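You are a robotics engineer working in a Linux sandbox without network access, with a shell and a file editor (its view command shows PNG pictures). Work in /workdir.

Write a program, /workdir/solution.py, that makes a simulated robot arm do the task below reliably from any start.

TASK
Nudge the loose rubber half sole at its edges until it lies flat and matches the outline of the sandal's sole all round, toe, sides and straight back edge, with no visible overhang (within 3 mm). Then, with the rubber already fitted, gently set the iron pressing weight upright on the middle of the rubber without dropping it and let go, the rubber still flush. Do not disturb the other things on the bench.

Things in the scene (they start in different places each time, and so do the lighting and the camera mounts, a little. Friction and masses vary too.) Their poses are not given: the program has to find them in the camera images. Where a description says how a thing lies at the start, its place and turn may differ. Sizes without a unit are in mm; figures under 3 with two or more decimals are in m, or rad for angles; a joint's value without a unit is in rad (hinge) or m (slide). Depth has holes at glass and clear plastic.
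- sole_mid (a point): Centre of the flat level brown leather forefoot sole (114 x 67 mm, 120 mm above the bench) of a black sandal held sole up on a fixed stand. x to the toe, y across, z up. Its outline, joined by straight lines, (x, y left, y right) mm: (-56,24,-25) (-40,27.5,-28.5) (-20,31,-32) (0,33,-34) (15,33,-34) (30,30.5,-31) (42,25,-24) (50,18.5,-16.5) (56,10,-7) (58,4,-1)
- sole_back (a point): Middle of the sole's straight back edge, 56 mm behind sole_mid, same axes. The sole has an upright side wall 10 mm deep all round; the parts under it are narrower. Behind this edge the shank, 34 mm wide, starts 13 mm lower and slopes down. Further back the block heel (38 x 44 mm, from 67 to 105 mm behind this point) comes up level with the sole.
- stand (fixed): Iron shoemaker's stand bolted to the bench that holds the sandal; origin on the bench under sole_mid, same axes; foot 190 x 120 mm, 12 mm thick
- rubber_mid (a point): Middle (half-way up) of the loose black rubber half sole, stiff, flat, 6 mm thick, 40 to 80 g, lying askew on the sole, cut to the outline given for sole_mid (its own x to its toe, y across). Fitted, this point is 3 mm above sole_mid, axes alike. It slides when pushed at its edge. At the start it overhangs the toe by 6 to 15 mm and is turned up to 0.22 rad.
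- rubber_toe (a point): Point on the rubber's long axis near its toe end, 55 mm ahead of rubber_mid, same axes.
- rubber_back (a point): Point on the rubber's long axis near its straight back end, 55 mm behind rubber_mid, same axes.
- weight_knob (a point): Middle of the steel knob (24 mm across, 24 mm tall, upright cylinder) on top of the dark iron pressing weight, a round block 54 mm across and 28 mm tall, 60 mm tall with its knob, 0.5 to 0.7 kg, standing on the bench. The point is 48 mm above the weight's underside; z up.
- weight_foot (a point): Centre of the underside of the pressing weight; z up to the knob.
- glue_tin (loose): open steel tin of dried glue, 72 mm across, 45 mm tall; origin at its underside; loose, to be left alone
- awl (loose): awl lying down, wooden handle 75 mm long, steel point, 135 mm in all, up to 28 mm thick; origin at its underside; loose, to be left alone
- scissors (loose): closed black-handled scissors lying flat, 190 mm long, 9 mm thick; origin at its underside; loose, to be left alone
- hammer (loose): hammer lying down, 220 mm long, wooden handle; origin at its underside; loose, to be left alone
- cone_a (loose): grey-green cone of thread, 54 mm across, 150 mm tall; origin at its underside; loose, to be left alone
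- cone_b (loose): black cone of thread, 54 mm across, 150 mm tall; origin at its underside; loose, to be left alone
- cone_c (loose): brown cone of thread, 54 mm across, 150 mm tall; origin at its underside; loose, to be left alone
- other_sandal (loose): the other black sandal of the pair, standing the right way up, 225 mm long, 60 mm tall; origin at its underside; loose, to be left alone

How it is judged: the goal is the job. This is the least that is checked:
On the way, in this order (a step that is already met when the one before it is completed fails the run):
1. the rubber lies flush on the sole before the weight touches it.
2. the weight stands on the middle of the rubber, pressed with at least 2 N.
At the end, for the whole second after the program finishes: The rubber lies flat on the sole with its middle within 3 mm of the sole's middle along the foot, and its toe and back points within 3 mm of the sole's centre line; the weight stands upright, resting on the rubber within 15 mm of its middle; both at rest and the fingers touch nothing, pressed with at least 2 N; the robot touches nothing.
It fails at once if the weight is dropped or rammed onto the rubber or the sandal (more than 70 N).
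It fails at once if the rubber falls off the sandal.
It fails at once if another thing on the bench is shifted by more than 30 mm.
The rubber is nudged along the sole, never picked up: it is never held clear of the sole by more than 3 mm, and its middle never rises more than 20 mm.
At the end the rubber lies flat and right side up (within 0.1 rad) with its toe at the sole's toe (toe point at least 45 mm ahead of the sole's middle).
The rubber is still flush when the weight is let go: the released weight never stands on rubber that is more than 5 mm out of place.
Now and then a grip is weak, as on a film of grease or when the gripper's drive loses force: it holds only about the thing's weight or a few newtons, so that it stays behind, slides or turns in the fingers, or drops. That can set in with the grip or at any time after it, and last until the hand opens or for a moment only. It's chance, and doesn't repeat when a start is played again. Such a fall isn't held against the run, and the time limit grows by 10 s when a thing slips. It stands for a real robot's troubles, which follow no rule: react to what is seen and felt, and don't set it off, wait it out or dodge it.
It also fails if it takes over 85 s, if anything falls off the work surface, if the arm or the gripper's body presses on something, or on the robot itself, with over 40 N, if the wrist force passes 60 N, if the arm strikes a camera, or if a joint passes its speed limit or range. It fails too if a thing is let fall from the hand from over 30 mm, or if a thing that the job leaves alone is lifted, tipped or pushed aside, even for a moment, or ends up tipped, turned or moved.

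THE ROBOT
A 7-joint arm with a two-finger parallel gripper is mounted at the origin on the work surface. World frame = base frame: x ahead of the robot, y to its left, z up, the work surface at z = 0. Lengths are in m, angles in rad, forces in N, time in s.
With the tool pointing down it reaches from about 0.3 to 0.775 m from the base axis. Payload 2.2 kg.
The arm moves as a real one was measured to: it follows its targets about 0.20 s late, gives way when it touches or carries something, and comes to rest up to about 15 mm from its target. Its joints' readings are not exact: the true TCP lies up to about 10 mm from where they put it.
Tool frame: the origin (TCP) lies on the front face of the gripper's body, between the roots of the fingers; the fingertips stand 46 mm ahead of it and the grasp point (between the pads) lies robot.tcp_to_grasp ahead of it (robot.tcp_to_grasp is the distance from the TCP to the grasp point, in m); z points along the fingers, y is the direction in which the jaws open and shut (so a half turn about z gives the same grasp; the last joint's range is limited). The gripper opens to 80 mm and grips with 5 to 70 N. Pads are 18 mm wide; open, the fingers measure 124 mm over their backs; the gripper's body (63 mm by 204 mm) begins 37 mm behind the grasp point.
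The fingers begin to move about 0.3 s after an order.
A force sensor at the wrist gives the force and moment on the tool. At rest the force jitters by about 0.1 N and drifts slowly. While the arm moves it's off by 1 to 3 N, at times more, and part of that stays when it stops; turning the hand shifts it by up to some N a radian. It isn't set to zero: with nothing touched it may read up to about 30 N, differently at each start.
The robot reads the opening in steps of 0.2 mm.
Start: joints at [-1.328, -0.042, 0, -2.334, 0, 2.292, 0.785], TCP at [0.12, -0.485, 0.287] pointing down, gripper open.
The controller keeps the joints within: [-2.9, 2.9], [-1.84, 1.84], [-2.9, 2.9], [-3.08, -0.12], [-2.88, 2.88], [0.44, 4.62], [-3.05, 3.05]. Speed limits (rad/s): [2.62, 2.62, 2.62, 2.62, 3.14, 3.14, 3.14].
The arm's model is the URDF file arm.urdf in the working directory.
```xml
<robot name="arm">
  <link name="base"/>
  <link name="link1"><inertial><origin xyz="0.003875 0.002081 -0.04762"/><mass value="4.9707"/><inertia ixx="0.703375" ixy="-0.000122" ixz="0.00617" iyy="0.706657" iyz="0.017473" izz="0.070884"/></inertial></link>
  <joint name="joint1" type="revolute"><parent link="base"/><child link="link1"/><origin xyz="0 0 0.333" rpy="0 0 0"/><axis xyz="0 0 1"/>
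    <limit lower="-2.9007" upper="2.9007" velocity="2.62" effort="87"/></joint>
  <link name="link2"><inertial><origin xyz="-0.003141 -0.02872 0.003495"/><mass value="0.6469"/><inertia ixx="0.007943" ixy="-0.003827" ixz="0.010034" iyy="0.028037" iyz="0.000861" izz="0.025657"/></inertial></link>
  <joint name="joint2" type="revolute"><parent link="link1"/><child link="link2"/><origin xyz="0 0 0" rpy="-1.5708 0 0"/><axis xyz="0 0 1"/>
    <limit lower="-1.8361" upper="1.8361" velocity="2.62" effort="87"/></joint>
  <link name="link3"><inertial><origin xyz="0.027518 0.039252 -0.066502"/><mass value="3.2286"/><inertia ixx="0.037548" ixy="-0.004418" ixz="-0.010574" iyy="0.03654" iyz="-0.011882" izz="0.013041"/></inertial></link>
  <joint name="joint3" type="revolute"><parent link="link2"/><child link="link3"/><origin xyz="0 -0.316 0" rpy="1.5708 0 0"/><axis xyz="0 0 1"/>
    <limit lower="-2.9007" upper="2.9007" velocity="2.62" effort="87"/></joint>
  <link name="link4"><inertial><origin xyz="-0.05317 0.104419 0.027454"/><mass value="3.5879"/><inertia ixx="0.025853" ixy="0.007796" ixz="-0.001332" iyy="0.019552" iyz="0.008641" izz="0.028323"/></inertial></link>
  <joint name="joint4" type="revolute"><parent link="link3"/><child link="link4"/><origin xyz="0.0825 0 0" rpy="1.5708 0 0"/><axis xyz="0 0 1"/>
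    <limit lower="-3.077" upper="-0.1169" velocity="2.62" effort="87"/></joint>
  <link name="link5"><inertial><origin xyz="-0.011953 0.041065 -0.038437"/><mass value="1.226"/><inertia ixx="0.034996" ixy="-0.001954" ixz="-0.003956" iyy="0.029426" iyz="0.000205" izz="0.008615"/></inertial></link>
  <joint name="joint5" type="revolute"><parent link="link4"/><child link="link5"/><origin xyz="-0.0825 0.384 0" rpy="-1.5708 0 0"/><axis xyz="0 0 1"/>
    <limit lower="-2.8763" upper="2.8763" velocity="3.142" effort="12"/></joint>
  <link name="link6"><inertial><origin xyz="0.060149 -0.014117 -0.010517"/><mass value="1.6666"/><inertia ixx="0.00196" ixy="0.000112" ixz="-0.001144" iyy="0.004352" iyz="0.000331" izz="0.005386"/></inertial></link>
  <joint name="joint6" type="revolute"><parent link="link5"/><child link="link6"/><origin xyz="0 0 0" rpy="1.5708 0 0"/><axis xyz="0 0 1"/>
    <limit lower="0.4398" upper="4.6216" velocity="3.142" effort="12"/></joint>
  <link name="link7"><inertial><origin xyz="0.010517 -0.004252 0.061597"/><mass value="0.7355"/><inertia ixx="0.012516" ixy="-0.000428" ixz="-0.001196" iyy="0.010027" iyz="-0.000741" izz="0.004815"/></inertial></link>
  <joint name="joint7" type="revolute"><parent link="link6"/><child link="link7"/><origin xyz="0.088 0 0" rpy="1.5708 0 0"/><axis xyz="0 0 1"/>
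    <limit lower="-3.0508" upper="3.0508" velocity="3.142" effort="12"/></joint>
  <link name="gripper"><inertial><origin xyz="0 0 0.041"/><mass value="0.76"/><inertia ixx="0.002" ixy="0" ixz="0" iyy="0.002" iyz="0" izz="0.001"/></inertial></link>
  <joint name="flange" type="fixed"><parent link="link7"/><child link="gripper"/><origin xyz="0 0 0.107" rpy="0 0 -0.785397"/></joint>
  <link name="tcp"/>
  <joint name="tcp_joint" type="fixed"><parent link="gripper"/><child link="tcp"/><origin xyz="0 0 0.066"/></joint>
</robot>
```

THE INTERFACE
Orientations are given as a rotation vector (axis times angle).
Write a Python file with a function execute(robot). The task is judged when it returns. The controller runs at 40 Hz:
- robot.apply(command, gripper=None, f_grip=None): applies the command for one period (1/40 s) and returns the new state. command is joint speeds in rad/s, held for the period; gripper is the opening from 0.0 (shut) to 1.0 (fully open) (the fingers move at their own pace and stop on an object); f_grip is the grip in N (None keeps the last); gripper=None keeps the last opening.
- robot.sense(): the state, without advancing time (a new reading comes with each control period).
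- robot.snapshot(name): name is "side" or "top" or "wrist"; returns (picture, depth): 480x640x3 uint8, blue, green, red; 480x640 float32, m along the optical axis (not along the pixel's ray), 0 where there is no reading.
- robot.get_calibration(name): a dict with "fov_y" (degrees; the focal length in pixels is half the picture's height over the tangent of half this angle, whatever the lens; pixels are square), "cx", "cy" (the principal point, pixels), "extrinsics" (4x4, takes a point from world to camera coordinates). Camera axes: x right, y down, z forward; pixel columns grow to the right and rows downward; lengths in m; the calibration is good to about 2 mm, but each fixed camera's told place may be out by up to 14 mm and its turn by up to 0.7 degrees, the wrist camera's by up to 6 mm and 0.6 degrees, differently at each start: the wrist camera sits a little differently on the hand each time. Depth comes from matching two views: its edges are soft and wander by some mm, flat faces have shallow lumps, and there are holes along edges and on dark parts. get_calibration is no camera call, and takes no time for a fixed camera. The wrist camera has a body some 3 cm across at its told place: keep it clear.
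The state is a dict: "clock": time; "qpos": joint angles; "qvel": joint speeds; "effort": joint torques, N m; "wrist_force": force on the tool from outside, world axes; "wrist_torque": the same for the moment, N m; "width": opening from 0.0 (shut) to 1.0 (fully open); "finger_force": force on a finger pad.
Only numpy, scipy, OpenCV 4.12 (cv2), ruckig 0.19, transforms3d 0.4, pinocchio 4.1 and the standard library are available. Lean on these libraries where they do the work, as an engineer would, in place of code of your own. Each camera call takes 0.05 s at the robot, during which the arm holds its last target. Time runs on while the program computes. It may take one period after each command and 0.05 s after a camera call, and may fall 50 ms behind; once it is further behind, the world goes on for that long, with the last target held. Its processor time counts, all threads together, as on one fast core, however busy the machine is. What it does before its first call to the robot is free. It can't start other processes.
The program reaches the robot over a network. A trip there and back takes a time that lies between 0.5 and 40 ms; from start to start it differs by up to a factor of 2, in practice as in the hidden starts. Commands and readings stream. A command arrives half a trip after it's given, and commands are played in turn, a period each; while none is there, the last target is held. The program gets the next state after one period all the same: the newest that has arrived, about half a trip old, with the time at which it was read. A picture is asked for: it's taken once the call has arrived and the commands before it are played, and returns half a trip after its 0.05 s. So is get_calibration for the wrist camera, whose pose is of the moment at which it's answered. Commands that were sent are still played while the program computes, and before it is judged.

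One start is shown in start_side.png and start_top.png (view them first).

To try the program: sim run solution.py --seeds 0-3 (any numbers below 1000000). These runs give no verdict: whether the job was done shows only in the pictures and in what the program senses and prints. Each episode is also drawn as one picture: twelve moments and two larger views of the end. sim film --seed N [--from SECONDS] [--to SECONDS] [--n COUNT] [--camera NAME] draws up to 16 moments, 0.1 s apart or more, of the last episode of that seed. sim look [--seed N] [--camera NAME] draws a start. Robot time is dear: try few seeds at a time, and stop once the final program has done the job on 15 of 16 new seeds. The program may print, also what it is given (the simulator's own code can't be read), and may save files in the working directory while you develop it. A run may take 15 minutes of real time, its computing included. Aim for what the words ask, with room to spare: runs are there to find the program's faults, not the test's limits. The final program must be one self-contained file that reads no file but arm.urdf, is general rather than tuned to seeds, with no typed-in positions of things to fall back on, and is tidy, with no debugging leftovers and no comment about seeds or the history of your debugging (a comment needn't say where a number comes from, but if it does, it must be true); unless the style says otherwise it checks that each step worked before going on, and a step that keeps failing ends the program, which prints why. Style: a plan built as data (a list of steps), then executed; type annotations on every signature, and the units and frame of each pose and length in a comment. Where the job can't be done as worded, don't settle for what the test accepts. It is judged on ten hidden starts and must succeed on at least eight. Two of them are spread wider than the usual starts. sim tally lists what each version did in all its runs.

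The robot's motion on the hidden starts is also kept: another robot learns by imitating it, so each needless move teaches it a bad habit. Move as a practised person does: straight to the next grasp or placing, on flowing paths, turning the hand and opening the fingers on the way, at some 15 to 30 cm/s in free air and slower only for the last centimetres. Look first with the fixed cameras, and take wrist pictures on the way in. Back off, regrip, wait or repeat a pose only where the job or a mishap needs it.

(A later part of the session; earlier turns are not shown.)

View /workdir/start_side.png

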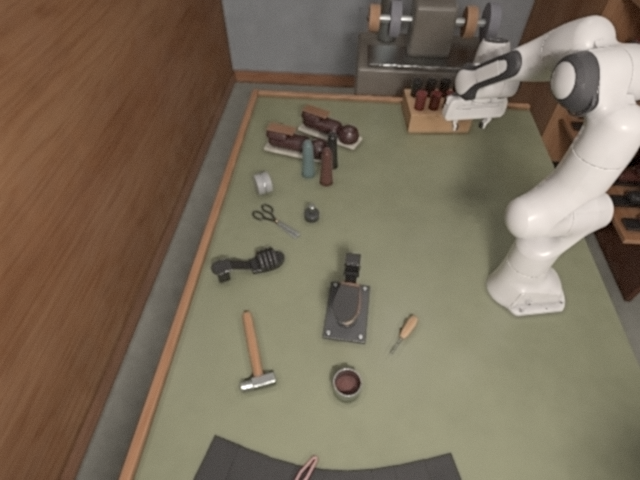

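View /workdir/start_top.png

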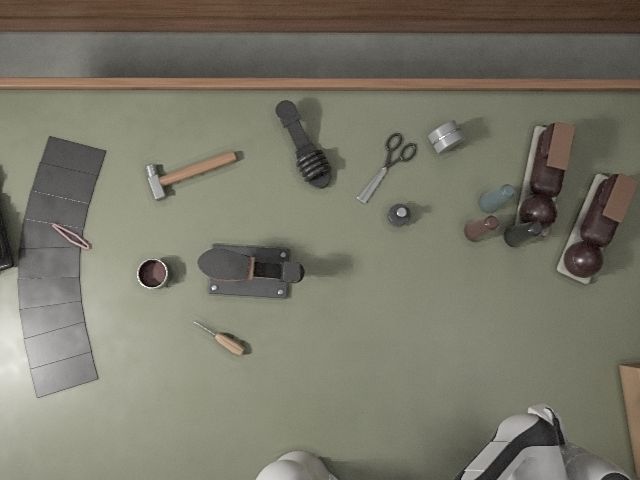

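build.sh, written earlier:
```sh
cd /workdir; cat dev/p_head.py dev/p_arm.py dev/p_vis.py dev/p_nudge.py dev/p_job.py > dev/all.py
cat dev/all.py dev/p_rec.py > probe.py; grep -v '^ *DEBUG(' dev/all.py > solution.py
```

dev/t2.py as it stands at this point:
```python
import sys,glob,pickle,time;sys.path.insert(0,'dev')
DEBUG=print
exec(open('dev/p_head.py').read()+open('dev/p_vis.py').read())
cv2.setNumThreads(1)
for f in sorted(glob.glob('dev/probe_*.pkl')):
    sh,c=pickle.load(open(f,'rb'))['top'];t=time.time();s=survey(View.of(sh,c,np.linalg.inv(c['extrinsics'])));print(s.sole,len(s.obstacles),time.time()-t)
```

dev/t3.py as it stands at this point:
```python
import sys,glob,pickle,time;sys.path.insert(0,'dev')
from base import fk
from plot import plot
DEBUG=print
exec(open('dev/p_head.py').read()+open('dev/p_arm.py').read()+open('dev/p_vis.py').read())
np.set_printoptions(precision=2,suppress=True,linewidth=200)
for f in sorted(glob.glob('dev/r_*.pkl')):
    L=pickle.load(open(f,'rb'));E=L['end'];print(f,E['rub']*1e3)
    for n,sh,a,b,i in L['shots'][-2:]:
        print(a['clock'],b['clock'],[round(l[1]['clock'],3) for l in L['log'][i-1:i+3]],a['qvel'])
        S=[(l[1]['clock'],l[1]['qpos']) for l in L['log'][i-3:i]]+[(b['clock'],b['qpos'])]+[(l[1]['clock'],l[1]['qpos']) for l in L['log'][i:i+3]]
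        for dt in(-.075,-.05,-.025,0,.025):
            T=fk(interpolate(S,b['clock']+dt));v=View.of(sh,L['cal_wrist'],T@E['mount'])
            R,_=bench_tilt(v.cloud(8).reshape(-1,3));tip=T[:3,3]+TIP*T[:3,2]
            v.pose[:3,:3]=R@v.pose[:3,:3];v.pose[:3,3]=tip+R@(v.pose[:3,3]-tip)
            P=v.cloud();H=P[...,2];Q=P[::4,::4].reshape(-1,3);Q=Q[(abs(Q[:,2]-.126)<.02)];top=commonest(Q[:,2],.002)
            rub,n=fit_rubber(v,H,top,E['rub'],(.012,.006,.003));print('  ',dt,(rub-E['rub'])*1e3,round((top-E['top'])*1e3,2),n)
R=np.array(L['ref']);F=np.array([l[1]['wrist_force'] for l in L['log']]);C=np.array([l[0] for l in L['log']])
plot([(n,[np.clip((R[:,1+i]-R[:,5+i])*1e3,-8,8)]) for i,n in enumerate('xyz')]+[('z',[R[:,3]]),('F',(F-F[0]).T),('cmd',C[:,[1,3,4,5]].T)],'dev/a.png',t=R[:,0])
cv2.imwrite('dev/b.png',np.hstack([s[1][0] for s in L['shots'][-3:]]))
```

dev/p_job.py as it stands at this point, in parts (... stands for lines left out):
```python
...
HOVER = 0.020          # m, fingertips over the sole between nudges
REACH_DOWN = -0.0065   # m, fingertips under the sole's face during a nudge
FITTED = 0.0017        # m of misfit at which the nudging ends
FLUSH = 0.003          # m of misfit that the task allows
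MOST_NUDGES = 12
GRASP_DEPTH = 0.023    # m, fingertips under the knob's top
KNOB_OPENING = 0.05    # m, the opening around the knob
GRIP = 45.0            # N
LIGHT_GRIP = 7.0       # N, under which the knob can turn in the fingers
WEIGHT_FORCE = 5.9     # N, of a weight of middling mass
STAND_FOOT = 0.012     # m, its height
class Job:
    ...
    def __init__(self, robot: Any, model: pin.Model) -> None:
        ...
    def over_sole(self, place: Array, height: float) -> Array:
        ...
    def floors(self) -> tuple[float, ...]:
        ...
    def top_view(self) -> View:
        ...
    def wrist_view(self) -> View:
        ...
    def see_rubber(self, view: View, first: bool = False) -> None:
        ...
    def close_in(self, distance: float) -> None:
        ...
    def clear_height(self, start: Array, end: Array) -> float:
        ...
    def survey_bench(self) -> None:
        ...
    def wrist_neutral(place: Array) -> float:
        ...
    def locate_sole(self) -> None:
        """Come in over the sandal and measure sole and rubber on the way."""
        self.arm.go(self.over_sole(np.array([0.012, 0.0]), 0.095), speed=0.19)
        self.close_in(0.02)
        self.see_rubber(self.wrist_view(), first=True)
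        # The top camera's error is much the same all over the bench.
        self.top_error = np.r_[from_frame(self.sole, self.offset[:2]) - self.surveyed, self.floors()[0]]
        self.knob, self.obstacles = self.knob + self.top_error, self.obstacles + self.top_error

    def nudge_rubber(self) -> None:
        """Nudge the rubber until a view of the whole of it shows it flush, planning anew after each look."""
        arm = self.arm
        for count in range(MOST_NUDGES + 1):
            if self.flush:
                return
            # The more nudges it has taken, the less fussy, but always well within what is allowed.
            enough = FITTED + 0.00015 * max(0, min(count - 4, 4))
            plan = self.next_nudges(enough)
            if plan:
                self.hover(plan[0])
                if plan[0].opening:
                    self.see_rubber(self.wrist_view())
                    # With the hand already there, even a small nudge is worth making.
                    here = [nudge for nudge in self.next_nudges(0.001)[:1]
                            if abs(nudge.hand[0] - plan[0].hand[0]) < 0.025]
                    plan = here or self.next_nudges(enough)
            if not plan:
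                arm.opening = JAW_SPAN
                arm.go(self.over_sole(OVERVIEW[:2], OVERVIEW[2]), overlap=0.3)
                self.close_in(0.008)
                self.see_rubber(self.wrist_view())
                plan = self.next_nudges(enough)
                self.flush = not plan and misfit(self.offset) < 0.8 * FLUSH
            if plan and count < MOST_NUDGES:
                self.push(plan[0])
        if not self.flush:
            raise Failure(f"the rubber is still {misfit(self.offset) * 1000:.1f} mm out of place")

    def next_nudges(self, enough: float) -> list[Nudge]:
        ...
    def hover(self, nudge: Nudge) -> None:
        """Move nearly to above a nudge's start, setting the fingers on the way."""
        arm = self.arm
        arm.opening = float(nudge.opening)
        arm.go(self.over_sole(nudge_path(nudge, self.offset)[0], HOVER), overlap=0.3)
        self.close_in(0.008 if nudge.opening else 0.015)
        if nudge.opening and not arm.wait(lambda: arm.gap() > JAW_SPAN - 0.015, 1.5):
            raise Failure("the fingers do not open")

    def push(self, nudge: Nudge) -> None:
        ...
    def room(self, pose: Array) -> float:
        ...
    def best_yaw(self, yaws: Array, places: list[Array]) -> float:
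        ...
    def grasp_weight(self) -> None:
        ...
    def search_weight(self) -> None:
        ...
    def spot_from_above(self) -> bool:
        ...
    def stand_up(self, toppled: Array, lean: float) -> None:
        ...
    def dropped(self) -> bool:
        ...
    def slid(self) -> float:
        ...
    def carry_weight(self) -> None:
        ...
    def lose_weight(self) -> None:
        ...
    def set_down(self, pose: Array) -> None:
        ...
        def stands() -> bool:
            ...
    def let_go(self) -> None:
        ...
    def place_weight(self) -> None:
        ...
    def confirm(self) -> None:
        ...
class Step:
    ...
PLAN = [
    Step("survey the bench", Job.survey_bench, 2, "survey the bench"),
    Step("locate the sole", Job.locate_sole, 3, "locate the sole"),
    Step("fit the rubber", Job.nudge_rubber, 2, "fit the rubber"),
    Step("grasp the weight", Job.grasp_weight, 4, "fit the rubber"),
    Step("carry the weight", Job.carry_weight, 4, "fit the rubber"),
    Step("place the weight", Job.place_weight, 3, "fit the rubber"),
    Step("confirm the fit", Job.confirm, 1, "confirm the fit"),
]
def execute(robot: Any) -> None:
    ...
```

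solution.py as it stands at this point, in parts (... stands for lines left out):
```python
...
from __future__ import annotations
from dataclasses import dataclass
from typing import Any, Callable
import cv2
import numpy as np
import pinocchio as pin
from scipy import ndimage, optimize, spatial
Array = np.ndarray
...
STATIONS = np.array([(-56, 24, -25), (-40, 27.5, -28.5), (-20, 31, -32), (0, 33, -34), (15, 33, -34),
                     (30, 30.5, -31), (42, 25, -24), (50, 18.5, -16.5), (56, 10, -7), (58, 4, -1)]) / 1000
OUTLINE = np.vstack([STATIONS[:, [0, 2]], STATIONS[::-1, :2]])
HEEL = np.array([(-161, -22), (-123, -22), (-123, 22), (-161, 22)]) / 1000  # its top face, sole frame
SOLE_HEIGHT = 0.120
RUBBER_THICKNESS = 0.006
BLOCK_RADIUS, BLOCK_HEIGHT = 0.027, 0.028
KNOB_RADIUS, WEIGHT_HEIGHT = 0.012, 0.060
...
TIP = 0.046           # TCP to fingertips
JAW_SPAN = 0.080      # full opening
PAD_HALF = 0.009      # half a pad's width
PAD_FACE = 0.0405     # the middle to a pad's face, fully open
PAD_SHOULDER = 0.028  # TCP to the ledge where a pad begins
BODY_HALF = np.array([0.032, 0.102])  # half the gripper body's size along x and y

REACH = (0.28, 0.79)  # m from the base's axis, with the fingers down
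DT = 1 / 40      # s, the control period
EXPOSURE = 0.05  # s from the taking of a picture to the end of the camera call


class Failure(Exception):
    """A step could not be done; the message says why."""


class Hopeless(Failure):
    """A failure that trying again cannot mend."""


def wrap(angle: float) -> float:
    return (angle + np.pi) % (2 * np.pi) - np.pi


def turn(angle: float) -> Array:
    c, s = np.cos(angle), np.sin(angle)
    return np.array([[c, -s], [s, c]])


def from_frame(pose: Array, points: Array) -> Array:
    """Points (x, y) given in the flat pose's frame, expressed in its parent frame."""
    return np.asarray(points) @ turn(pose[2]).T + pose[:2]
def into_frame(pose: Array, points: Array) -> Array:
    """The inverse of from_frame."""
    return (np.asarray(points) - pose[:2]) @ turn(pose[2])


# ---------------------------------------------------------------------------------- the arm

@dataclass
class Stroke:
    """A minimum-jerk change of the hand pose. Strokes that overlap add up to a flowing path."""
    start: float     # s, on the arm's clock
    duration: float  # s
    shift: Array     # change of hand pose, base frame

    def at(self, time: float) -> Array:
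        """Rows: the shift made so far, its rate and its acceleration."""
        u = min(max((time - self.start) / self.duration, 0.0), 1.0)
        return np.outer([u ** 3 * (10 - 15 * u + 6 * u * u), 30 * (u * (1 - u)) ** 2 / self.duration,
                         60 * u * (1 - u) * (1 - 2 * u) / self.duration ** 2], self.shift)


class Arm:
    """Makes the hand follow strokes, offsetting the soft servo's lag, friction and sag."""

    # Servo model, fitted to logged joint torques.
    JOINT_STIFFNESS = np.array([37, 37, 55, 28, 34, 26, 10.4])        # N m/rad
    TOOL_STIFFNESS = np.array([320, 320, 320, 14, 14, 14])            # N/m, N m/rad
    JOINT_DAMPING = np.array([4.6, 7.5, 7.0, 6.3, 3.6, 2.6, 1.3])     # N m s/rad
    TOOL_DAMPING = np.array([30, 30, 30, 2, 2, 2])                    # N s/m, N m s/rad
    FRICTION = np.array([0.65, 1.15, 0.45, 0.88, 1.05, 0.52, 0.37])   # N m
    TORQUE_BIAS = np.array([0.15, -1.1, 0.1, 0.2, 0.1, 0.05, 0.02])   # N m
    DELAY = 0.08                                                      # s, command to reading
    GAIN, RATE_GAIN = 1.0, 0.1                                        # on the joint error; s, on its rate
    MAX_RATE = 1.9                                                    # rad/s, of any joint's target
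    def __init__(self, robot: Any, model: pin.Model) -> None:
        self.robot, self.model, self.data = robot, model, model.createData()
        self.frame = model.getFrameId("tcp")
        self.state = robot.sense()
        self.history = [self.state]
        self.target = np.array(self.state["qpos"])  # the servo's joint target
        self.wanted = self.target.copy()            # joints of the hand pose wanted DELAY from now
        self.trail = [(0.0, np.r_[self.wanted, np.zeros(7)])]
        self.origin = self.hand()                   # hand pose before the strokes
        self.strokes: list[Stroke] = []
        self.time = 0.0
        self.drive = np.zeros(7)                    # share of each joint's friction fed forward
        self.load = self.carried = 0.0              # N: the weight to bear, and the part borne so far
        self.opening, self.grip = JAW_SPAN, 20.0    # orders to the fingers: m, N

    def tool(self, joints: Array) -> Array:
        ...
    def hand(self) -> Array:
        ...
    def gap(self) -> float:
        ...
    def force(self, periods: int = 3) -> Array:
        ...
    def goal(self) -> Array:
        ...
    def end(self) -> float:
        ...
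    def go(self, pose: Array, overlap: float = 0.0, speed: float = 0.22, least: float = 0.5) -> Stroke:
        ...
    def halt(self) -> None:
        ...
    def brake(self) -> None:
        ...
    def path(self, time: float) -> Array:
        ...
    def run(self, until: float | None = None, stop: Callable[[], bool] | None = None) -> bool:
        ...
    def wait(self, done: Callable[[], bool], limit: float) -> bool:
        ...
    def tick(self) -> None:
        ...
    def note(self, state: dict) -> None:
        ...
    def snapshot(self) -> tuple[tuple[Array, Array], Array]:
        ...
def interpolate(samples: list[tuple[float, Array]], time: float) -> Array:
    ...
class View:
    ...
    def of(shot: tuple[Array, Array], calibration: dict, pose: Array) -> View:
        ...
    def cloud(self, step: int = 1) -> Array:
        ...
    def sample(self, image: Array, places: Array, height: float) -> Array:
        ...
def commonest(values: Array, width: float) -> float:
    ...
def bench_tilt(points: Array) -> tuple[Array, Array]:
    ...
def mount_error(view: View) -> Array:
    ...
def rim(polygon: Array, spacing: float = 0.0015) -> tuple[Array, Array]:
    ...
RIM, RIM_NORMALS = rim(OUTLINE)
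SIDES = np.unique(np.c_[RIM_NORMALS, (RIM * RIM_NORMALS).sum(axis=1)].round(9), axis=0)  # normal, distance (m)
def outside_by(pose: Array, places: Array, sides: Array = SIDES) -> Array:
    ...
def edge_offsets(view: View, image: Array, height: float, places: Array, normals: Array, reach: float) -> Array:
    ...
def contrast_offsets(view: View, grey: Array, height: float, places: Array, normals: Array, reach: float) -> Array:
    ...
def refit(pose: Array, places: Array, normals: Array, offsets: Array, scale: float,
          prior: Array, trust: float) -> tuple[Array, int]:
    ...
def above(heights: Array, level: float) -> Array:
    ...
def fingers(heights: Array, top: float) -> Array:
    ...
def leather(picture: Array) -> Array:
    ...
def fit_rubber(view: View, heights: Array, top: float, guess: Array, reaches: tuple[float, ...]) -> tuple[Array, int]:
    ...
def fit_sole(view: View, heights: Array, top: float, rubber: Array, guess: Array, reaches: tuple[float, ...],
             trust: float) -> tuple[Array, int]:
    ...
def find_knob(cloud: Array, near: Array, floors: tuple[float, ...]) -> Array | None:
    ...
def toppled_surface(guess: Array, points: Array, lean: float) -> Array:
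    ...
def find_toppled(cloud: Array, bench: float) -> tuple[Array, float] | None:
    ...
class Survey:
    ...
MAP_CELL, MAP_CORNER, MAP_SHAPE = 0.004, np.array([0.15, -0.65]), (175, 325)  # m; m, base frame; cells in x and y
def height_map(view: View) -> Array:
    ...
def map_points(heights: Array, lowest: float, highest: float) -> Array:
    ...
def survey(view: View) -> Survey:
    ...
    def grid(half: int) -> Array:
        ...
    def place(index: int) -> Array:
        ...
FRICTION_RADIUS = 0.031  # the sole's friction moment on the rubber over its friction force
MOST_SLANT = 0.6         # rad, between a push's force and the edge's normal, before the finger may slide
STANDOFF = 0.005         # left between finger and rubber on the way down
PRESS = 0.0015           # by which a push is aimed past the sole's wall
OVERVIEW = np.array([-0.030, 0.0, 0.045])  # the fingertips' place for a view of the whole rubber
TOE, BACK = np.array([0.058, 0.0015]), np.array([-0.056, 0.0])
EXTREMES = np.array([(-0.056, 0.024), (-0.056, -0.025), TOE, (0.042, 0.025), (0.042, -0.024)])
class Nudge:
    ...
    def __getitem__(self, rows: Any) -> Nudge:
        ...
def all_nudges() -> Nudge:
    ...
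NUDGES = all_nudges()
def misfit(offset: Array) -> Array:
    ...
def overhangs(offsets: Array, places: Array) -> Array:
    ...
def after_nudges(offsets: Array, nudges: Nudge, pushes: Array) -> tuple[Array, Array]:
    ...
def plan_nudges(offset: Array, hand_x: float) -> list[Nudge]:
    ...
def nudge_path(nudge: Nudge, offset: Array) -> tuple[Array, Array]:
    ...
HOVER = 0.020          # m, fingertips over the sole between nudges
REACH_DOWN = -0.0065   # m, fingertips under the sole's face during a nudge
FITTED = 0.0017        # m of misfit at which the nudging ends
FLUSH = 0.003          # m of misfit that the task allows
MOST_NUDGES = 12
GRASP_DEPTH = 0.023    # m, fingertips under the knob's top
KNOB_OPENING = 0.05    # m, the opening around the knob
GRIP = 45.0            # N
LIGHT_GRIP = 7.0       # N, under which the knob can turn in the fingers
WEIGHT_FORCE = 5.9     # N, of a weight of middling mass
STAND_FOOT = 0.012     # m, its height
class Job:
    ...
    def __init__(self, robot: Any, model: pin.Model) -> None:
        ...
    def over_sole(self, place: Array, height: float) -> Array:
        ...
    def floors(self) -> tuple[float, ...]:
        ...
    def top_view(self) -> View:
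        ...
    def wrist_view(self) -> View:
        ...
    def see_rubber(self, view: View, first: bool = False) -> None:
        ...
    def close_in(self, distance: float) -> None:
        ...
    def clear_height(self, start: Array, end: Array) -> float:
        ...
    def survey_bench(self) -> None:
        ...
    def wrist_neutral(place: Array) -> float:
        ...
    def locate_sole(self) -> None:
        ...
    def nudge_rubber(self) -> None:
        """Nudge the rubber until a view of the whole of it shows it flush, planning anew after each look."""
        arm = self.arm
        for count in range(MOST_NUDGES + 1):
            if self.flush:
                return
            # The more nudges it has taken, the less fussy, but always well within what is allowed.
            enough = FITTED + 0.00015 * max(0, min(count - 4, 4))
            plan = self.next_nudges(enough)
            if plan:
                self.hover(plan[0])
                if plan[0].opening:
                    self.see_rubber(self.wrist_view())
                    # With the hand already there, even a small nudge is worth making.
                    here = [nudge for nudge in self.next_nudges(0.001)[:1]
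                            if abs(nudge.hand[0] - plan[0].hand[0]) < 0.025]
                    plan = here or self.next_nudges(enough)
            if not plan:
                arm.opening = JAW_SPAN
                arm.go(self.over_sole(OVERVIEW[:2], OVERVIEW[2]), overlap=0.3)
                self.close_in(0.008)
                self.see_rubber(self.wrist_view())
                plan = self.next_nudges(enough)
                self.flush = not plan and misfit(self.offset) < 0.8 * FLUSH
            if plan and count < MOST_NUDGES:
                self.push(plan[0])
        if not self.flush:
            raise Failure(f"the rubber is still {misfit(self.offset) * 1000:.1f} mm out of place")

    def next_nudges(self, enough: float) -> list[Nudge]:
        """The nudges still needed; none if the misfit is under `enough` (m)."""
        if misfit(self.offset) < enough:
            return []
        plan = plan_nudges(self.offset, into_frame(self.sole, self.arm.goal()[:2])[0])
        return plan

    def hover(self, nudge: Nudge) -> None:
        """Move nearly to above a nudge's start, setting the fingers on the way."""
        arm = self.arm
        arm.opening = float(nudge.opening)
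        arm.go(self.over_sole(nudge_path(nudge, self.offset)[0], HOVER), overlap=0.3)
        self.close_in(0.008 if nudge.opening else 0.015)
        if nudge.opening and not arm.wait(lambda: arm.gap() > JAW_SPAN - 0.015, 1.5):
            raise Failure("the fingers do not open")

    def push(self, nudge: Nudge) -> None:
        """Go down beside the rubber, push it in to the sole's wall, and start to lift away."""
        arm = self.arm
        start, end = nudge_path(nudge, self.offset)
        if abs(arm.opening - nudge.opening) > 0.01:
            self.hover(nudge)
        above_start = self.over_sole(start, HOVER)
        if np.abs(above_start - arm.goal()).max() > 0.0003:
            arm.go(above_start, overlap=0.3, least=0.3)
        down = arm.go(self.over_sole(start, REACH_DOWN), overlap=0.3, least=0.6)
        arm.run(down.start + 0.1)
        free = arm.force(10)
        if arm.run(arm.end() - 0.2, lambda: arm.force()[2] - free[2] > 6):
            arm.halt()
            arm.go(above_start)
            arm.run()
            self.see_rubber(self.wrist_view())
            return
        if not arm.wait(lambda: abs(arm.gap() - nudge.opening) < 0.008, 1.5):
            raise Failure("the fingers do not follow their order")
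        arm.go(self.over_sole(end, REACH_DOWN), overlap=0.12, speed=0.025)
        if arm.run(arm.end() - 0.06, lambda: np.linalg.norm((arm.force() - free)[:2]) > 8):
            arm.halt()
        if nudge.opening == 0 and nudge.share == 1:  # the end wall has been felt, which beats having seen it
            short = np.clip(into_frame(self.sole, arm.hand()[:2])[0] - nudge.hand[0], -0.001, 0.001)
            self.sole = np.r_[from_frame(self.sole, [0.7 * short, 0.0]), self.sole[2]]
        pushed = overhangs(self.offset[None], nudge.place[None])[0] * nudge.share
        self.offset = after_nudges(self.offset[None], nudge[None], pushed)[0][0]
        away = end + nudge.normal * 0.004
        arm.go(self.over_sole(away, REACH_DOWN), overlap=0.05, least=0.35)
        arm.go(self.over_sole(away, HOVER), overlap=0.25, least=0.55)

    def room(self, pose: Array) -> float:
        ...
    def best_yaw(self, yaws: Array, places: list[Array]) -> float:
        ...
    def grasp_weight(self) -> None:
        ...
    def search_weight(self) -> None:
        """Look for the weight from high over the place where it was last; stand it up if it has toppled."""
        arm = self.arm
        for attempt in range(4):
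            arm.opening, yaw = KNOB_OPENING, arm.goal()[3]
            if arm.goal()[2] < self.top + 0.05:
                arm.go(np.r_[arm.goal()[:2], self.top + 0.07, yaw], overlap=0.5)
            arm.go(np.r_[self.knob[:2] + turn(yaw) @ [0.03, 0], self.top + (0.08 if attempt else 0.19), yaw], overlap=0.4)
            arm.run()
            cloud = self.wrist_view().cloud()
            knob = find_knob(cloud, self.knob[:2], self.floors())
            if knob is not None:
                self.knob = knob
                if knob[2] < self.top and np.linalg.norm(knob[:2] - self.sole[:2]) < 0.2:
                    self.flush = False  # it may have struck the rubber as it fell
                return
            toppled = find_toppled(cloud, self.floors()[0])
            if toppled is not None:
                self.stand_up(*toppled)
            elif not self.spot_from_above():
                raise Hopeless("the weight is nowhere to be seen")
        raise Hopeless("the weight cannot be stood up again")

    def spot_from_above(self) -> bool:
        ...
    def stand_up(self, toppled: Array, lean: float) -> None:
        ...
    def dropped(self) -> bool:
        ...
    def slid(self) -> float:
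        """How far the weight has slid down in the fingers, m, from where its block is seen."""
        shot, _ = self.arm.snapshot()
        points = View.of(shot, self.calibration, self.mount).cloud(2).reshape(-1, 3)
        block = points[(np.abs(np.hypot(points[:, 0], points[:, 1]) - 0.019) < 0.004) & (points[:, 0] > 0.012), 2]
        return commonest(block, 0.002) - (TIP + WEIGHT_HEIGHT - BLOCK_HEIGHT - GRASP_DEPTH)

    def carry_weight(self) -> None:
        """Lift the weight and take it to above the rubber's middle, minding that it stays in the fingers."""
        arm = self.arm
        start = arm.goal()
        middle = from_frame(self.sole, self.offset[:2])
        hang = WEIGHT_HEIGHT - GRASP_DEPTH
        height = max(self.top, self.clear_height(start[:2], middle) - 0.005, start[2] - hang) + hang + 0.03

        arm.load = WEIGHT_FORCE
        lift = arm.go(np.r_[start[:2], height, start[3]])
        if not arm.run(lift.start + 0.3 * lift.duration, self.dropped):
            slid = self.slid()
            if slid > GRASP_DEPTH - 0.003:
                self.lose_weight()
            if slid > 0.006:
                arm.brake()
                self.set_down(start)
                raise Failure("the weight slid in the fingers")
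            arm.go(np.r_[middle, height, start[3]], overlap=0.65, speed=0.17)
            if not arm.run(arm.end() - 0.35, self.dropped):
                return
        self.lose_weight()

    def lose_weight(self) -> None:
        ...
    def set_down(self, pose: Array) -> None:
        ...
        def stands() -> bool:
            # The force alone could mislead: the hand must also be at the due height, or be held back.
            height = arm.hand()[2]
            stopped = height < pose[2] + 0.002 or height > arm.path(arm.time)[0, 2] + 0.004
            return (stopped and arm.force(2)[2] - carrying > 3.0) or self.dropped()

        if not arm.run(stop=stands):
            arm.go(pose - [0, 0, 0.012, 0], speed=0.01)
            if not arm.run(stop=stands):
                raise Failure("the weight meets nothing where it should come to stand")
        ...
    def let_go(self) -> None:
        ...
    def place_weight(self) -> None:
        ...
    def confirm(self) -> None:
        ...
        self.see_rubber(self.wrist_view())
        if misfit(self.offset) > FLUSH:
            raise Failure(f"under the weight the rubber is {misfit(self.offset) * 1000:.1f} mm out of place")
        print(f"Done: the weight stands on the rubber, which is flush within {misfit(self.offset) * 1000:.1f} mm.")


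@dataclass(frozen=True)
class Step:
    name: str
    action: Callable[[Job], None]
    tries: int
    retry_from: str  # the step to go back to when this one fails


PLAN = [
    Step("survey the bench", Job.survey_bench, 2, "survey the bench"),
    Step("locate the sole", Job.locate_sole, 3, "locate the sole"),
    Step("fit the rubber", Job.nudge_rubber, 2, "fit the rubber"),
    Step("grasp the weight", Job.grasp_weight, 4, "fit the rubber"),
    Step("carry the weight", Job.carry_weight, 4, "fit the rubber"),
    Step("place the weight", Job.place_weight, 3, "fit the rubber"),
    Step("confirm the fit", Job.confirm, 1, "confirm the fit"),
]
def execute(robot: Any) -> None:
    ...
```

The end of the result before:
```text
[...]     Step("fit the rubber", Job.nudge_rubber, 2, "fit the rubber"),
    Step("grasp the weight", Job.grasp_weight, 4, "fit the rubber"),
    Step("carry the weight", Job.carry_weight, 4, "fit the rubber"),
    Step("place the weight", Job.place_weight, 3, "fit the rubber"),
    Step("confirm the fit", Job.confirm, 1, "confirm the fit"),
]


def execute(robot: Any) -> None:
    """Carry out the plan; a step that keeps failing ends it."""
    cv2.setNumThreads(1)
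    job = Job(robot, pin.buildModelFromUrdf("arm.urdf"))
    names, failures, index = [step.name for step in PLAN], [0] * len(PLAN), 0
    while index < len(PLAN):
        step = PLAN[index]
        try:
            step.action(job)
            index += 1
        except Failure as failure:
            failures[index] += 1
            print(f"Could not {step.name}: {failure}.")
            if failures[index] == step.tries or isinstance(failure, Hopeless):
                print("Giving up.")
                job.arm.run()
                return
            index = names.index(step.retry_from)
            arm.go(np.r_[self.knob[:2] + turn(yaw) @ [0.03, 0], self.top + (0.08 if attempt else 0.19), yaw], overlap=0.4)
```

```bash
cd /workdir; python3 - <<'E'
def R(a,b):
    global s
    assert a in s,a
    s=s.replace(a,b)
s=open('dev/p_job.py').read()
R('''        arm.opening = float(nudge.opening)
        arm.go(self.over_sole(nudge_path(nudge, self.offset)[0], HOVER), overlap=0.3)
''','''        arm.go(self.over_sole(nudge_path(nudge, self.offset)[0], HOVER), overlap=0.3)
        if nudge.opening < arm.opening:  # shutting too soon would sweep the rubber along
            arm.run(stop=lambda: arm.hand()[2] > self.top - RUBBER_THICKNESS)
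        arm.opening = float(nudge.opening)
''')
R("nudge.normal * 0.004","nudge.normal * STANDOFF")
R('''            arm.go(np.r_[self.knob[:2] + turn(yaw) @ [0.03, 0], self.top + (0.08 if attempt else 0.19), yaw], overlap=0.4)
''','''            height = self.top + (0.08 if attempt else 0.19)
            arm.go(np.r_[self.knob[:2] + turn(yaw) @ [0.03, 0], height, yaw], overlap=0.4)
''')
R('raise Failure("the weight meets nothing','raise Hopeless("the weight meets nothing')
R('''        return commonest(block, 0.002) -''','''        if len(block) < 50:  # unseen; the fingers will tell if it goes
            return 0.0
        return commonest(block, 0.002) -''')
R("+ hang + 0.03\n\n","+ hang + 0.03\n")
R('''        plan = plan_nudges(self.offset, into_frame(self.sole, self.arm.goal()[:2])[0])
        DEBUG('plan',[(int(n.place[0]*1e3),int(n.place[1]*1e3),n.travel.round(1).tolist(),float(n.share)) for n in plan])
        return plan
''','''        return plan_nudges(self.offset, into_frame(self.sole, self.arm.goal()[:2])[0])
''')
R('''class Step:
''','''class Step:
    """One step of the plan."""
''')
R('''            # The more nudges it has taken, the less fussy, but always well within what is allowed.''','''            # The more nudges it has taken, the less fussy, but always within what is allowed.''')
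open('dev/p_job.py','w').write(s)
s=open('dev/p_head.py').read()
R('''REACH = (0.28, 0.79)  # m from the base's axis, with the fingers down
DT = 1 / 40      # s, the control period
EXPOSURE = 0.05  # s from''','''REACH = (0.28, 0.79)  # m from the base's axis, with the fingers down
DT = 1 / 40           # s, the control period
EXPOSURE = 0.05       # s from''')
R('''def wrap(angle: float) -> float:
''','''def wrap(angle: float) -> float:
    """The same angle within -pi to pi."""
''')
R('''def turn(angle: float) -> Array:
''','''def turn(angle: float) -> Array:
    """The 2x2 rotation by an angle."""
''')
open('dev/p_head.py','w').write(s)
s=open('dev/p_arm.py').read()
R("# Servo model, fitted to logged joint torques.","# A model of the servo: springs and dampers at the joints and at the tool, and dry friction.")
R("        self.trail = [(0.0, np.r_[self.wanted, np.zeros(7)])]\n","        self.trail = [(0.0, np.r_[self.wanted, np.zeros(7)])]  # (time, wanted joints and their speeds)\n")
open('dev/p_arm.py','w').write(s)
E
sh dev/build.sh; sed -n 295,640p solution.py | grep -n "" | sed -n 1,215p | cut -d: -f2- >/dev/null; sim run probe.py --seeds 13,20-24 | grep -v -e 'push' -e drawn
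```

```text
seed 13: ran (20.64 s, 0.18 s of it while the program computed)
  peaks (forces smoothed over 0.04 s; joint_speed as a share of its limit): {'wrist_N': 7.84, 'joint_speed': 0.36}
  printed:
    0.00 weight [ 450. -222.] 0.03 1.0
    4.01 see top 132.3 [ 581.3  161.  1377.5] 123 72 offset [   8.     6.5 -219.9] misfit 23.1
    5.06 see top 132.1 [ 581.3  161.3 1376.2] 147 78 offset [   8.2    6.8 -219.3] misfit 23.3
    6.43   ended [-43. -12.] [-2.   0.2  1. ]
    6.43   predicted [ 10.5   0.3 -19.9]
    8.93   ended [66.6  2. ] [-0.6  0.3 -0.8]
    8.93   predicted [-0.   0.6 16.4]
    10.18 see top 132.2 [ 581.2  161.  1376.2] 115 0 offset [-0.5  0.8  8.7] misfit 1.4
    11.99 knob [ 456.3 -227.9   65.1] [ 5.8 -6.  -1.2] turn 0.0
    13.62 grip 23.1 44.99856797978282 [  0.2   0.5 -22.5]
    14.09 slid 0.6
    17.92 touch [ 0.6 -0.3  0.9  0.3] 3.1 23.0
    19.24 astray 1.8
    19.24 see top 132.5 [ 581.2  161.  1376.2] 70 0 offset [-1.1  0.8  8. ] misfit 1.7
    Done: the weight stands on the rubber, which is flush within 1.7 mm.
    rec 30807
seed 20: ran (22.96 s, 0.25 s of it while the program computed)
  peaks (forces smoothed over 0.04 s; joint_speed as a share of its limit): {'wrist_N': 8.01, 'joint_speed': 0.41}
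  printed:
    0.00 weight [458. 326.] 0.15 1.0
    3.70 see top 131.2 [ 466.8  140.4 1576.1] 128 76 offset [ 10.8  -6.7 225.1] misfit 25.4
    6.28   ended [67.9 -1.9] [-1.8  2.9  0.4]
    6.28   predicted [  0.1 -10.6  82.9]
    7.28 see top 131.3 [ 467.4  141.  1574.9] 67 16 offset [  0.1 -10.8  46.7] misfit 13.5
    8.47   ended [44.1 12. ] [ 2.1  1.5 -2.3]
    8.47   predicted [ -5.5  -5.9 108.1]
    9.72 see top 131.1 [ 466.2  140.9 1579.2] 143 63 offset [-6.  -5.1 99.5] misfit 13.5
    11.10   ended [-42.7  10.5] [ 1.2  1.3 -0.6]
    11.10   predicted [ -4.7   0.7 -21.3]
    13.10   ended [-65.9   0.5] [ 0.2 -0.7  0. ]
    13.10   predicted [ -0.    0.7 -20.5]
    14.10 see top 131.1 [ 466.2  140.3 1579.2] 147 0 offset [0.5 1.1 1.8] misfit 1.3
    14.57 see top 131.1 [ 466.2  140.3 1579.2] 122 0 offset [0.5 1.  2.5] misfit 1.3
    15.85 knob [459.  328.1  65.3] [-6.4 -3.2  0.1] turn 0.0
    17.46 grip 23.1 44.974459502846 [  0.4  -1.  -22.4]
    17.93 slid 0.3
    20.23 touch [ 0.1 -0.1  0.6 -0.3] 4.2 23.0
    21.56 astray 2.4
    21.56 see top 131.3 [ 466.2  140.3 1579.2] 105 0 offset [ 0.2  0.7 -0.4] misfit 0.8
    Done: the weight stands on the rubber, which is flush within 0.8 mm.
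    rec 79473
seed 21: ran (20.47 s, 0.27 s of it while the program computed)
  peaks (forces smoothed over 0.04 s; joint_speed as a share of its limit): {'wrist_N': 7.94, 'joint_speed': 0.37}
  printed:
    0.00 weight [590. 322.] 0.06 1.0
    3.17 see top 130.6 [ 466.7    4.2 1245.6] 161 80 offset [  13.1    7.7 -185.6] misfit 25.2
    4.04 see top 131.0 [ 467.4    4.1 1243.3] 125 24 offset [  13.4    7.5 -179.7] misfit 25.0
    5.29   ended [32.7 -9. ] [-1.4  1.6  0.9]
    5.29   predicted [   9.4    0.3 -154. ]
    7.62   ended [68.5  0. ] [ 3.8  1.3 -1.5]
    7.62   predicted [ -0.2   2.4 -60.8]
    8.89 see top 130.8 [ 466.8    5.3 1239.9] 159 35 offset [  -0.2    3.1 -102.6] misfit 9.3
    10.10   ended [-42.6 -11.7] [-2.1  2.3  1. ]
    10.10   predicted [-0.4 -0.2 13.6]
    10.90 see top 130.8 [ 466.8    5.3 1239.9] 145 0 offset [-1.  -0.4  2. ] misfit 1.2
    12.70 knob [596.6 321.1  65.7] [ 3.  -7.9  1.1] turn 0.0
    14.30 grip 23.1 44.97773056849837 [  0.   -0.4 -22.2]
    14.78 slid -0.1
    17.75 touch [0.4 0.5 0.3 0.1] 4.9 23.0
    19.07 astray 1.6
    19.07 see top 130.7 [ 466.8    5.3 1239.9] 84 0 offset [-1.1 -0.7 -1.3] misfit 1.4
    Done: the weight stands on the rubber, which is flush within 1.4 mm.
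    rec 42255
seed 22: ran (22.92 s, 0.19 s of it while the program computed)
  peaks (forces smoothed over 0.04 s; joint_speed as a share of its limit): {'wrist_N': 7.73, 'joint_speed': 0.35}
  printed:
    0.00 weight [582. 374.] 0.07 1.0
    3.57 see top 132.0 [ 572.8   69.9 1730.5] 104 62 offset [  12.2    4.8 -100.5] misfit 18.0
    4.52 see top 132.0 [ 573.1   70.2 1729.4] 127 88 offset [ 12.2   5.  -84.3] misfit 17.2
    5.72   ended [-25.4  -9.4] [-2.4  0.2  1.7]
    5.72   predicted [11.7  2.  13.9]
    8.22   ended [66.9  1.2] [-1.   1.6  0.1]
    8.22   predicted [ -0.    1.2 -18.5]
    9.42 see top 131.9 [ 573.1   70.1 1729.4] 109 0 offset [ -1.7   0.3 -32.8] misfit 3.3
    10.72   ended [-55.1 -13.7] [-2.9 -0.2  0.8]
    10.72   predicted [-1.8 -0.4  1.2]
    12.72   ended [-66.   -0.6] [-0.2 -1.9  0.1]
    12.72   predicted [-0.  -0.4  1. ]
    13.65 see top 132.0 [ 573.2   69.4 1729.4] 103 0 offset [-0.2  0.2  6.5] misfit 0.6
    15.32 knob [591.3 384.2  66.7] [ 2.5 -5.   0.7] turn 0.0
    16.93 grip 23.1 44.92200192064047 [  0.3  -0.7 -22.1]
    17.40 slid 0.6
    20.20 touch [ 0.3  0.3  0.8 -0.1] 3.8 23.0
    21.52 astray 1.7
    21.52 see top 132.2 [ 573.2   69.4 1729.4] 73 0 offset [-0.2 -0.3  4.7] misfit 0.6
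    Done: the weight stands on the rubber, which is flush within 0.6 mm.
    rec 31562
seed 23: ran (18.62 s, 0.44 s of it while the program computed)
  peaks (forces smoothed over 0.04 s; joint_speed as a share of its limit): {'wrist_N': 7.64, 'joint_speed': 0.33}
  printed:
    0.00 weight [402. 290.] 0.03 0.99
    3.16 see top 131.8 [ 527.4  -44.7 1523.1] 147 80 offset [ 12.6  -5.8 -14.3] misfit 14.5
    5.51   ended [68.3  1. ] [ 1.4  2.4 -1.3]
    5.51   predicted [ 0.2 -5.  77.1]
    6.71 see top 131.7 [ 527.9  -44.2 1523.8] 141 77 offset [-0.1 -4.4 66.2] misfit 8.3
    7.83   ended [-25.1   8.3] [ 2.6  0.6 -2.5]
    7.83   predicted [ 0.1  0.2 -0.1]
    8.58 see top 131.7 [ 527.9  -44.2 1523.8] 149 0 offset [-0.3  0.8  6.3] misfit 1.2
    10.48 knob [407.1 299.7  65.3] [-6.7 -7.9 -0.5] turn 0.0
    12.14 grip 23.1 44.972207341343164 [  0.   -0.3 -22.5]
    12.62 slid 0.6
    15.82 touch [ 0.3  0.4  1.1 -0.4] 4.8 23.0
    17.14 astray 2.8
    17.14 see top 131.9 [ 527.9  -44.2 1523.8] 105 0 offset [-0.4  0.7  4.5] misfit 1.0
    Done: the weight stands on the rubber, which is flush within 1.0 mm.
    rec 64174
seed 24: ran (21.53 s, 0.25 s of it while the program computed)
  peaks (forces smoothed over 0.04 s; joint_speed as a share of its limit): {'wrist_N': 8.62, 'joint_speed': 0.32}
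  printed:
    0.00 weight [454. 378.] 0.02 1.0
    3.50 see top 132.4 [ 614.5  -16.  1589.8] 116 43 offset [  11.5    0.1 -198.9] misfit 19.8
    5.78   ended [67.3 -1.6] [-0.   0.1  0.8]
    5.78   predicted [   0.     2.3 -143.4]
    7.10 see top 132.3 [ 614.   -15.9 1584.8] 122 37 offset [  -0.4    2.7 -138.6] misfit 11.2
    8.38   ended [-43.1 -12.2] [-2.3  1.4  1.1]
    8.38   predicted [-0.6 -1.1 -8.8]
    9.18 see top 132.4 [ 614.   -15.9 1584.8] 102 0 offset [ -0.7  -1.  -16.2] misfit 2.1
    10.45   ended [-25.    7.1] [ 1.7 -0.5 -1.9]
    10.45   predicted [ -0.1  -0.1 -10.8]
    11.20 see top 132.2 [ 614.   -15.9 1584.8] 112 0 offset [ -0.2  -0.6 -13.4] misfit 1.4
    13.33 knob [468.6 366.8  65.8] [ 8.4 -4.6 -0.6] turn 0.0
    14.96 grip 23.1 44.96822118759155 [  0.2  -0.6 -22.3]
    15.43 slid 0.5
    18.76 touch [ 0.1  0.2  1.1 -0.7] 5.2 23.0
    20.08 astray 2.8
    20.08 see top 132.7 [ 614.   -15.9 1584.8] 76 0 offset [ -0.4  -0.8 -15.1] misfit 1.7
    Done: the weight stands on the rubber, which is flush within 1.7 mm.
    rec 29182
6 run
```

```bash
cd /workdir; sed -i 's/self.close_in(0.008 if nudge.opening/self.close_in(0.003 if nudge.opening/; s/self.close_in(0.008)/self.close_in(0.004)/; s/self.close_in(0.02)$/self.close_in(0.014)/' dev/p_job.py; sh dev/build.sh
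mk(){ (cat probe.py; echo "T0,T1,GG,FF=$2"; cat dev/inj.py) > $1; }
mk inj_a.py "0,0.5,.32,5"; mk inj_b.py "1.2,1.5,.32,5"; mk inj_c.py "2.6,2.9,.32,5"
F='grep -v -e plan -e push -e ended -e predicted -e drawn'
sim run inj_a.py --seeds 8 | $F; sim run inj_b.py --seeds 13 | $F; sim run inj_c.py --seeds 4,23 | $F
```

```text
seed 8: ran (19.04 s, 0.28 s of it while the program computed)
  peaks (forces smoothed over 0.04 s; joint_speed as a share of its limit): {'wrist_N': 7.43, 'joint_speed': 0.37}
  printed:
    0.00 weight [430. 294.] 0.05 0.99
    4.48 see top 132.0 [ 591.9  235.  1783.9] 148 38 offset [ 13.9  -1.4 -48.6] misfit 15.5
    8.16 see top 132.2 [ 591.6  235.7 1784.4] 158 0 offset [-0.5 -0.7 -2.3] misfit 1.0
    9.33 knob [433.8 302.3  64.9] [ 0.8 -5.3 -1.1] turn 0.3
    10.97 grip 23.1 44.949458967894316 [  0.1  -0.1 -22.4]
    11.44 slid 31.1
    11.44 LOST [ 437.5  304.7   84.2 2083.3]
    Could not carry the weight: the weight slipped out of the fingers.
    11.59 knob [434.9 304.4  64.9] [1.1 2.2 0. ] turn 0.3
    12.99 grip 23.1 44.9943613819778 [  0.8  -0.4 -22.5]
    13.47 slid 0.4
    16.32 touch [ 0.2  0.2  0.7 -0.3] 3.1 23.0
    17.64 astray 1.3
    17.64 see top 132.1 [ 591.6  235.7 1784.4] 103 0 offset [-1.  -0.4 -2.9] misfit 1.2
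    Done: the weight stands on the rubber, which is flush within 1.2 mm.
    rec 83267
1 run
seed 13: ran (32.92 s, 0.48 s of it while the program computed)
  peaks (forces smoothed over 0.04 s; joint_speed as a share of its limit): {'wrist_N': 7.85, 'joint_speed': 0.58}
  printed:
    0.00 weight [ 450. -222.] 0.03 1.0
    4.24 see top 132.4 [ 581.4  161.1 1377.1] 140 75 offset [   8.     6.6 -219.5] misfit 23.0
    5.27 see top 132.1 [ 581.3  161.3 1376.1] 142 79 offset [   8.2    6.8 -218.9] misfit 23.3
    10.44 see top 132.1 [ 581.3  161.  1376.1] 119 0 offset [-0.5  0.9 11.9] misfit 1.7
    12.25 knob [ 456.2 -228.2   65.1] [ 5.7 -6.3 -1.3] turn 0.0
    13.88 grip 23.1 44.996788054704666 [  0.2   0.5 -22.5]
    14.35 slid 0.6
    15.80 LOST [ 520.5  -26.8  205.9 1377.1]
    17.07 search None
    17.07 toppled [ 420.5  -48.9 3320.1] 0.44 1.12
    17.07 toppled [ 420.5  -48.9 3320.1] 0.44 1.12
    24.94 search [ 0.5 -0.   0.1]
    Could not carry the weight: the weight slipped out of the fingers.
    25.69 knob [454.7 -43.5  64.8] [ 0.5  0.4 -0.2] turn 1.94
    27.09 grip 23.0 45.04329828545451 [ -0.2  -0.5 -23. ]
    27.57 slid 0.5
    30.19 touch [    0.1    -0.4     0.5 -6282.8] 3.0 23.0
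    31.52 astray 1.2
    31.52 see top 132.4 [ 581.3  161.  1376.1] 100 0 offset [-1.3  1.   7.2] misfit 1.9
    Done: the weight stands on the rubber, which is flush within 1.9 mm.
    rec 30807
1 run
seed 4: ran (20.03 s, 0.55 s of it while the program computed)
  peaks (forces smoothed over 0.04 s; joint_speed as a share of its limit): {'wrist_N': 8.04, 'joint_speed': 0.33}
  printed:
    0.00 weight [ 522. -314.] 0.04 1.0
    4.27 see top 132.5 [ 646.   133.6 1229.8] 103 41 offset [  12.2   -1.8 -141.9] misfit 17.5
    8.02 see top 132.3 [ 646.   134.4 1227.9] 120 3 offset [ -0.3   2.1 -43.2] misfit 4.7
    10.17 see top 132.5 [ 646.   134.4 1227.9] 114 0 offset [-0.1  0.1  8.1] misfit 0.6
    12.22 knob [ 532.2 -313.5   65.4] [ 2.5 -8.  -1.1] turn 0.0
    13.85 grip 23.0 44.965526070445776 [  0.2   0.5 -22.3]
    14.30 LOST [ 535.2 -314.6   69.6 1227.9]
    Could not carry the weight: the weight slipped out of the fingers.
    14.47 knob [ 533.9 -314.7   65.5] [ 1.6 -1.2  0.1] turn 0.0
    16.00 grip 23.0 44.945087525993586 [  0.4   0.7 -22.3]
    16.48 slid 0.6
    17.18 LOST [ 540.5 -297.4  203.6 1229.9]
    18.38 search None
    18.38 toppled [ 457.2 -313.  3088.4] 0.44 1.44
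    Could not carry the weight: the weight has toppled where there is no room to stand it up.
    Giving up.
    rec 39042
seed 23: ran (26.57 s, 0.52 s of it while the program computed)
  peaks (forces smoothed over 0.04 s; joint_speed as a share of its limit): {'wrist_N': 7.63, 'joint_speed': 0.42}
  printed:
    0.00 weight [402. 290.] 0.03 0.99
    3.32 see top 131.9 [ 527.6  -44.7 1523.1] 148 79 offset [ 12.5  -5.8 -15.5] misfit 14.5
    6.87 see top 131.7 [ 527.9  -44.1 1523.6] 153 78 offset [-0.1 -4.3 63.3] misfit 8.0
    8.77 see top 131.7 [ 527.9  -44.1 1523.6] 144 0 offset [-0.3  0.8  4. ] misfit 1.0
    10.67 knob [407.2 299.6  65.4] [-6.8 -7.9 -0.5] turn 0.0
    12.32 grip 23.1 44.96965365484357 [  0.   -0.3 -22.5]
    12.80 slid 0.6
    15.35 touch [ 2.1  0.2 32.4 -0.5] 5.4 25.4
    17.70 search [ 0.3 -0.   0.1]
    Could not place the weight: the weight does not stand on the rubber.
    19.12 knob [310.7 -42.2  64.4] [-1.9  2.8 -1.2] turn 0.0
    20.77 grip 23.1 44.95501421391964 [  1.   -0.  -22.8]
    21.25 slid 1.1
    23.80 touch [ 0.2 -0.2  1.2  1.5] 3.4 23.0
    25.12 astray 2.0
    25.12 see top 132.0 [ 527.9  -44.1 1523.6] 81 0 offset [-0.3  1.1  4.9] misfit 1.4
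    Done: the weight stands on the rubber, which is flush within 1.4 mm.
    rec 64174
2 run
```

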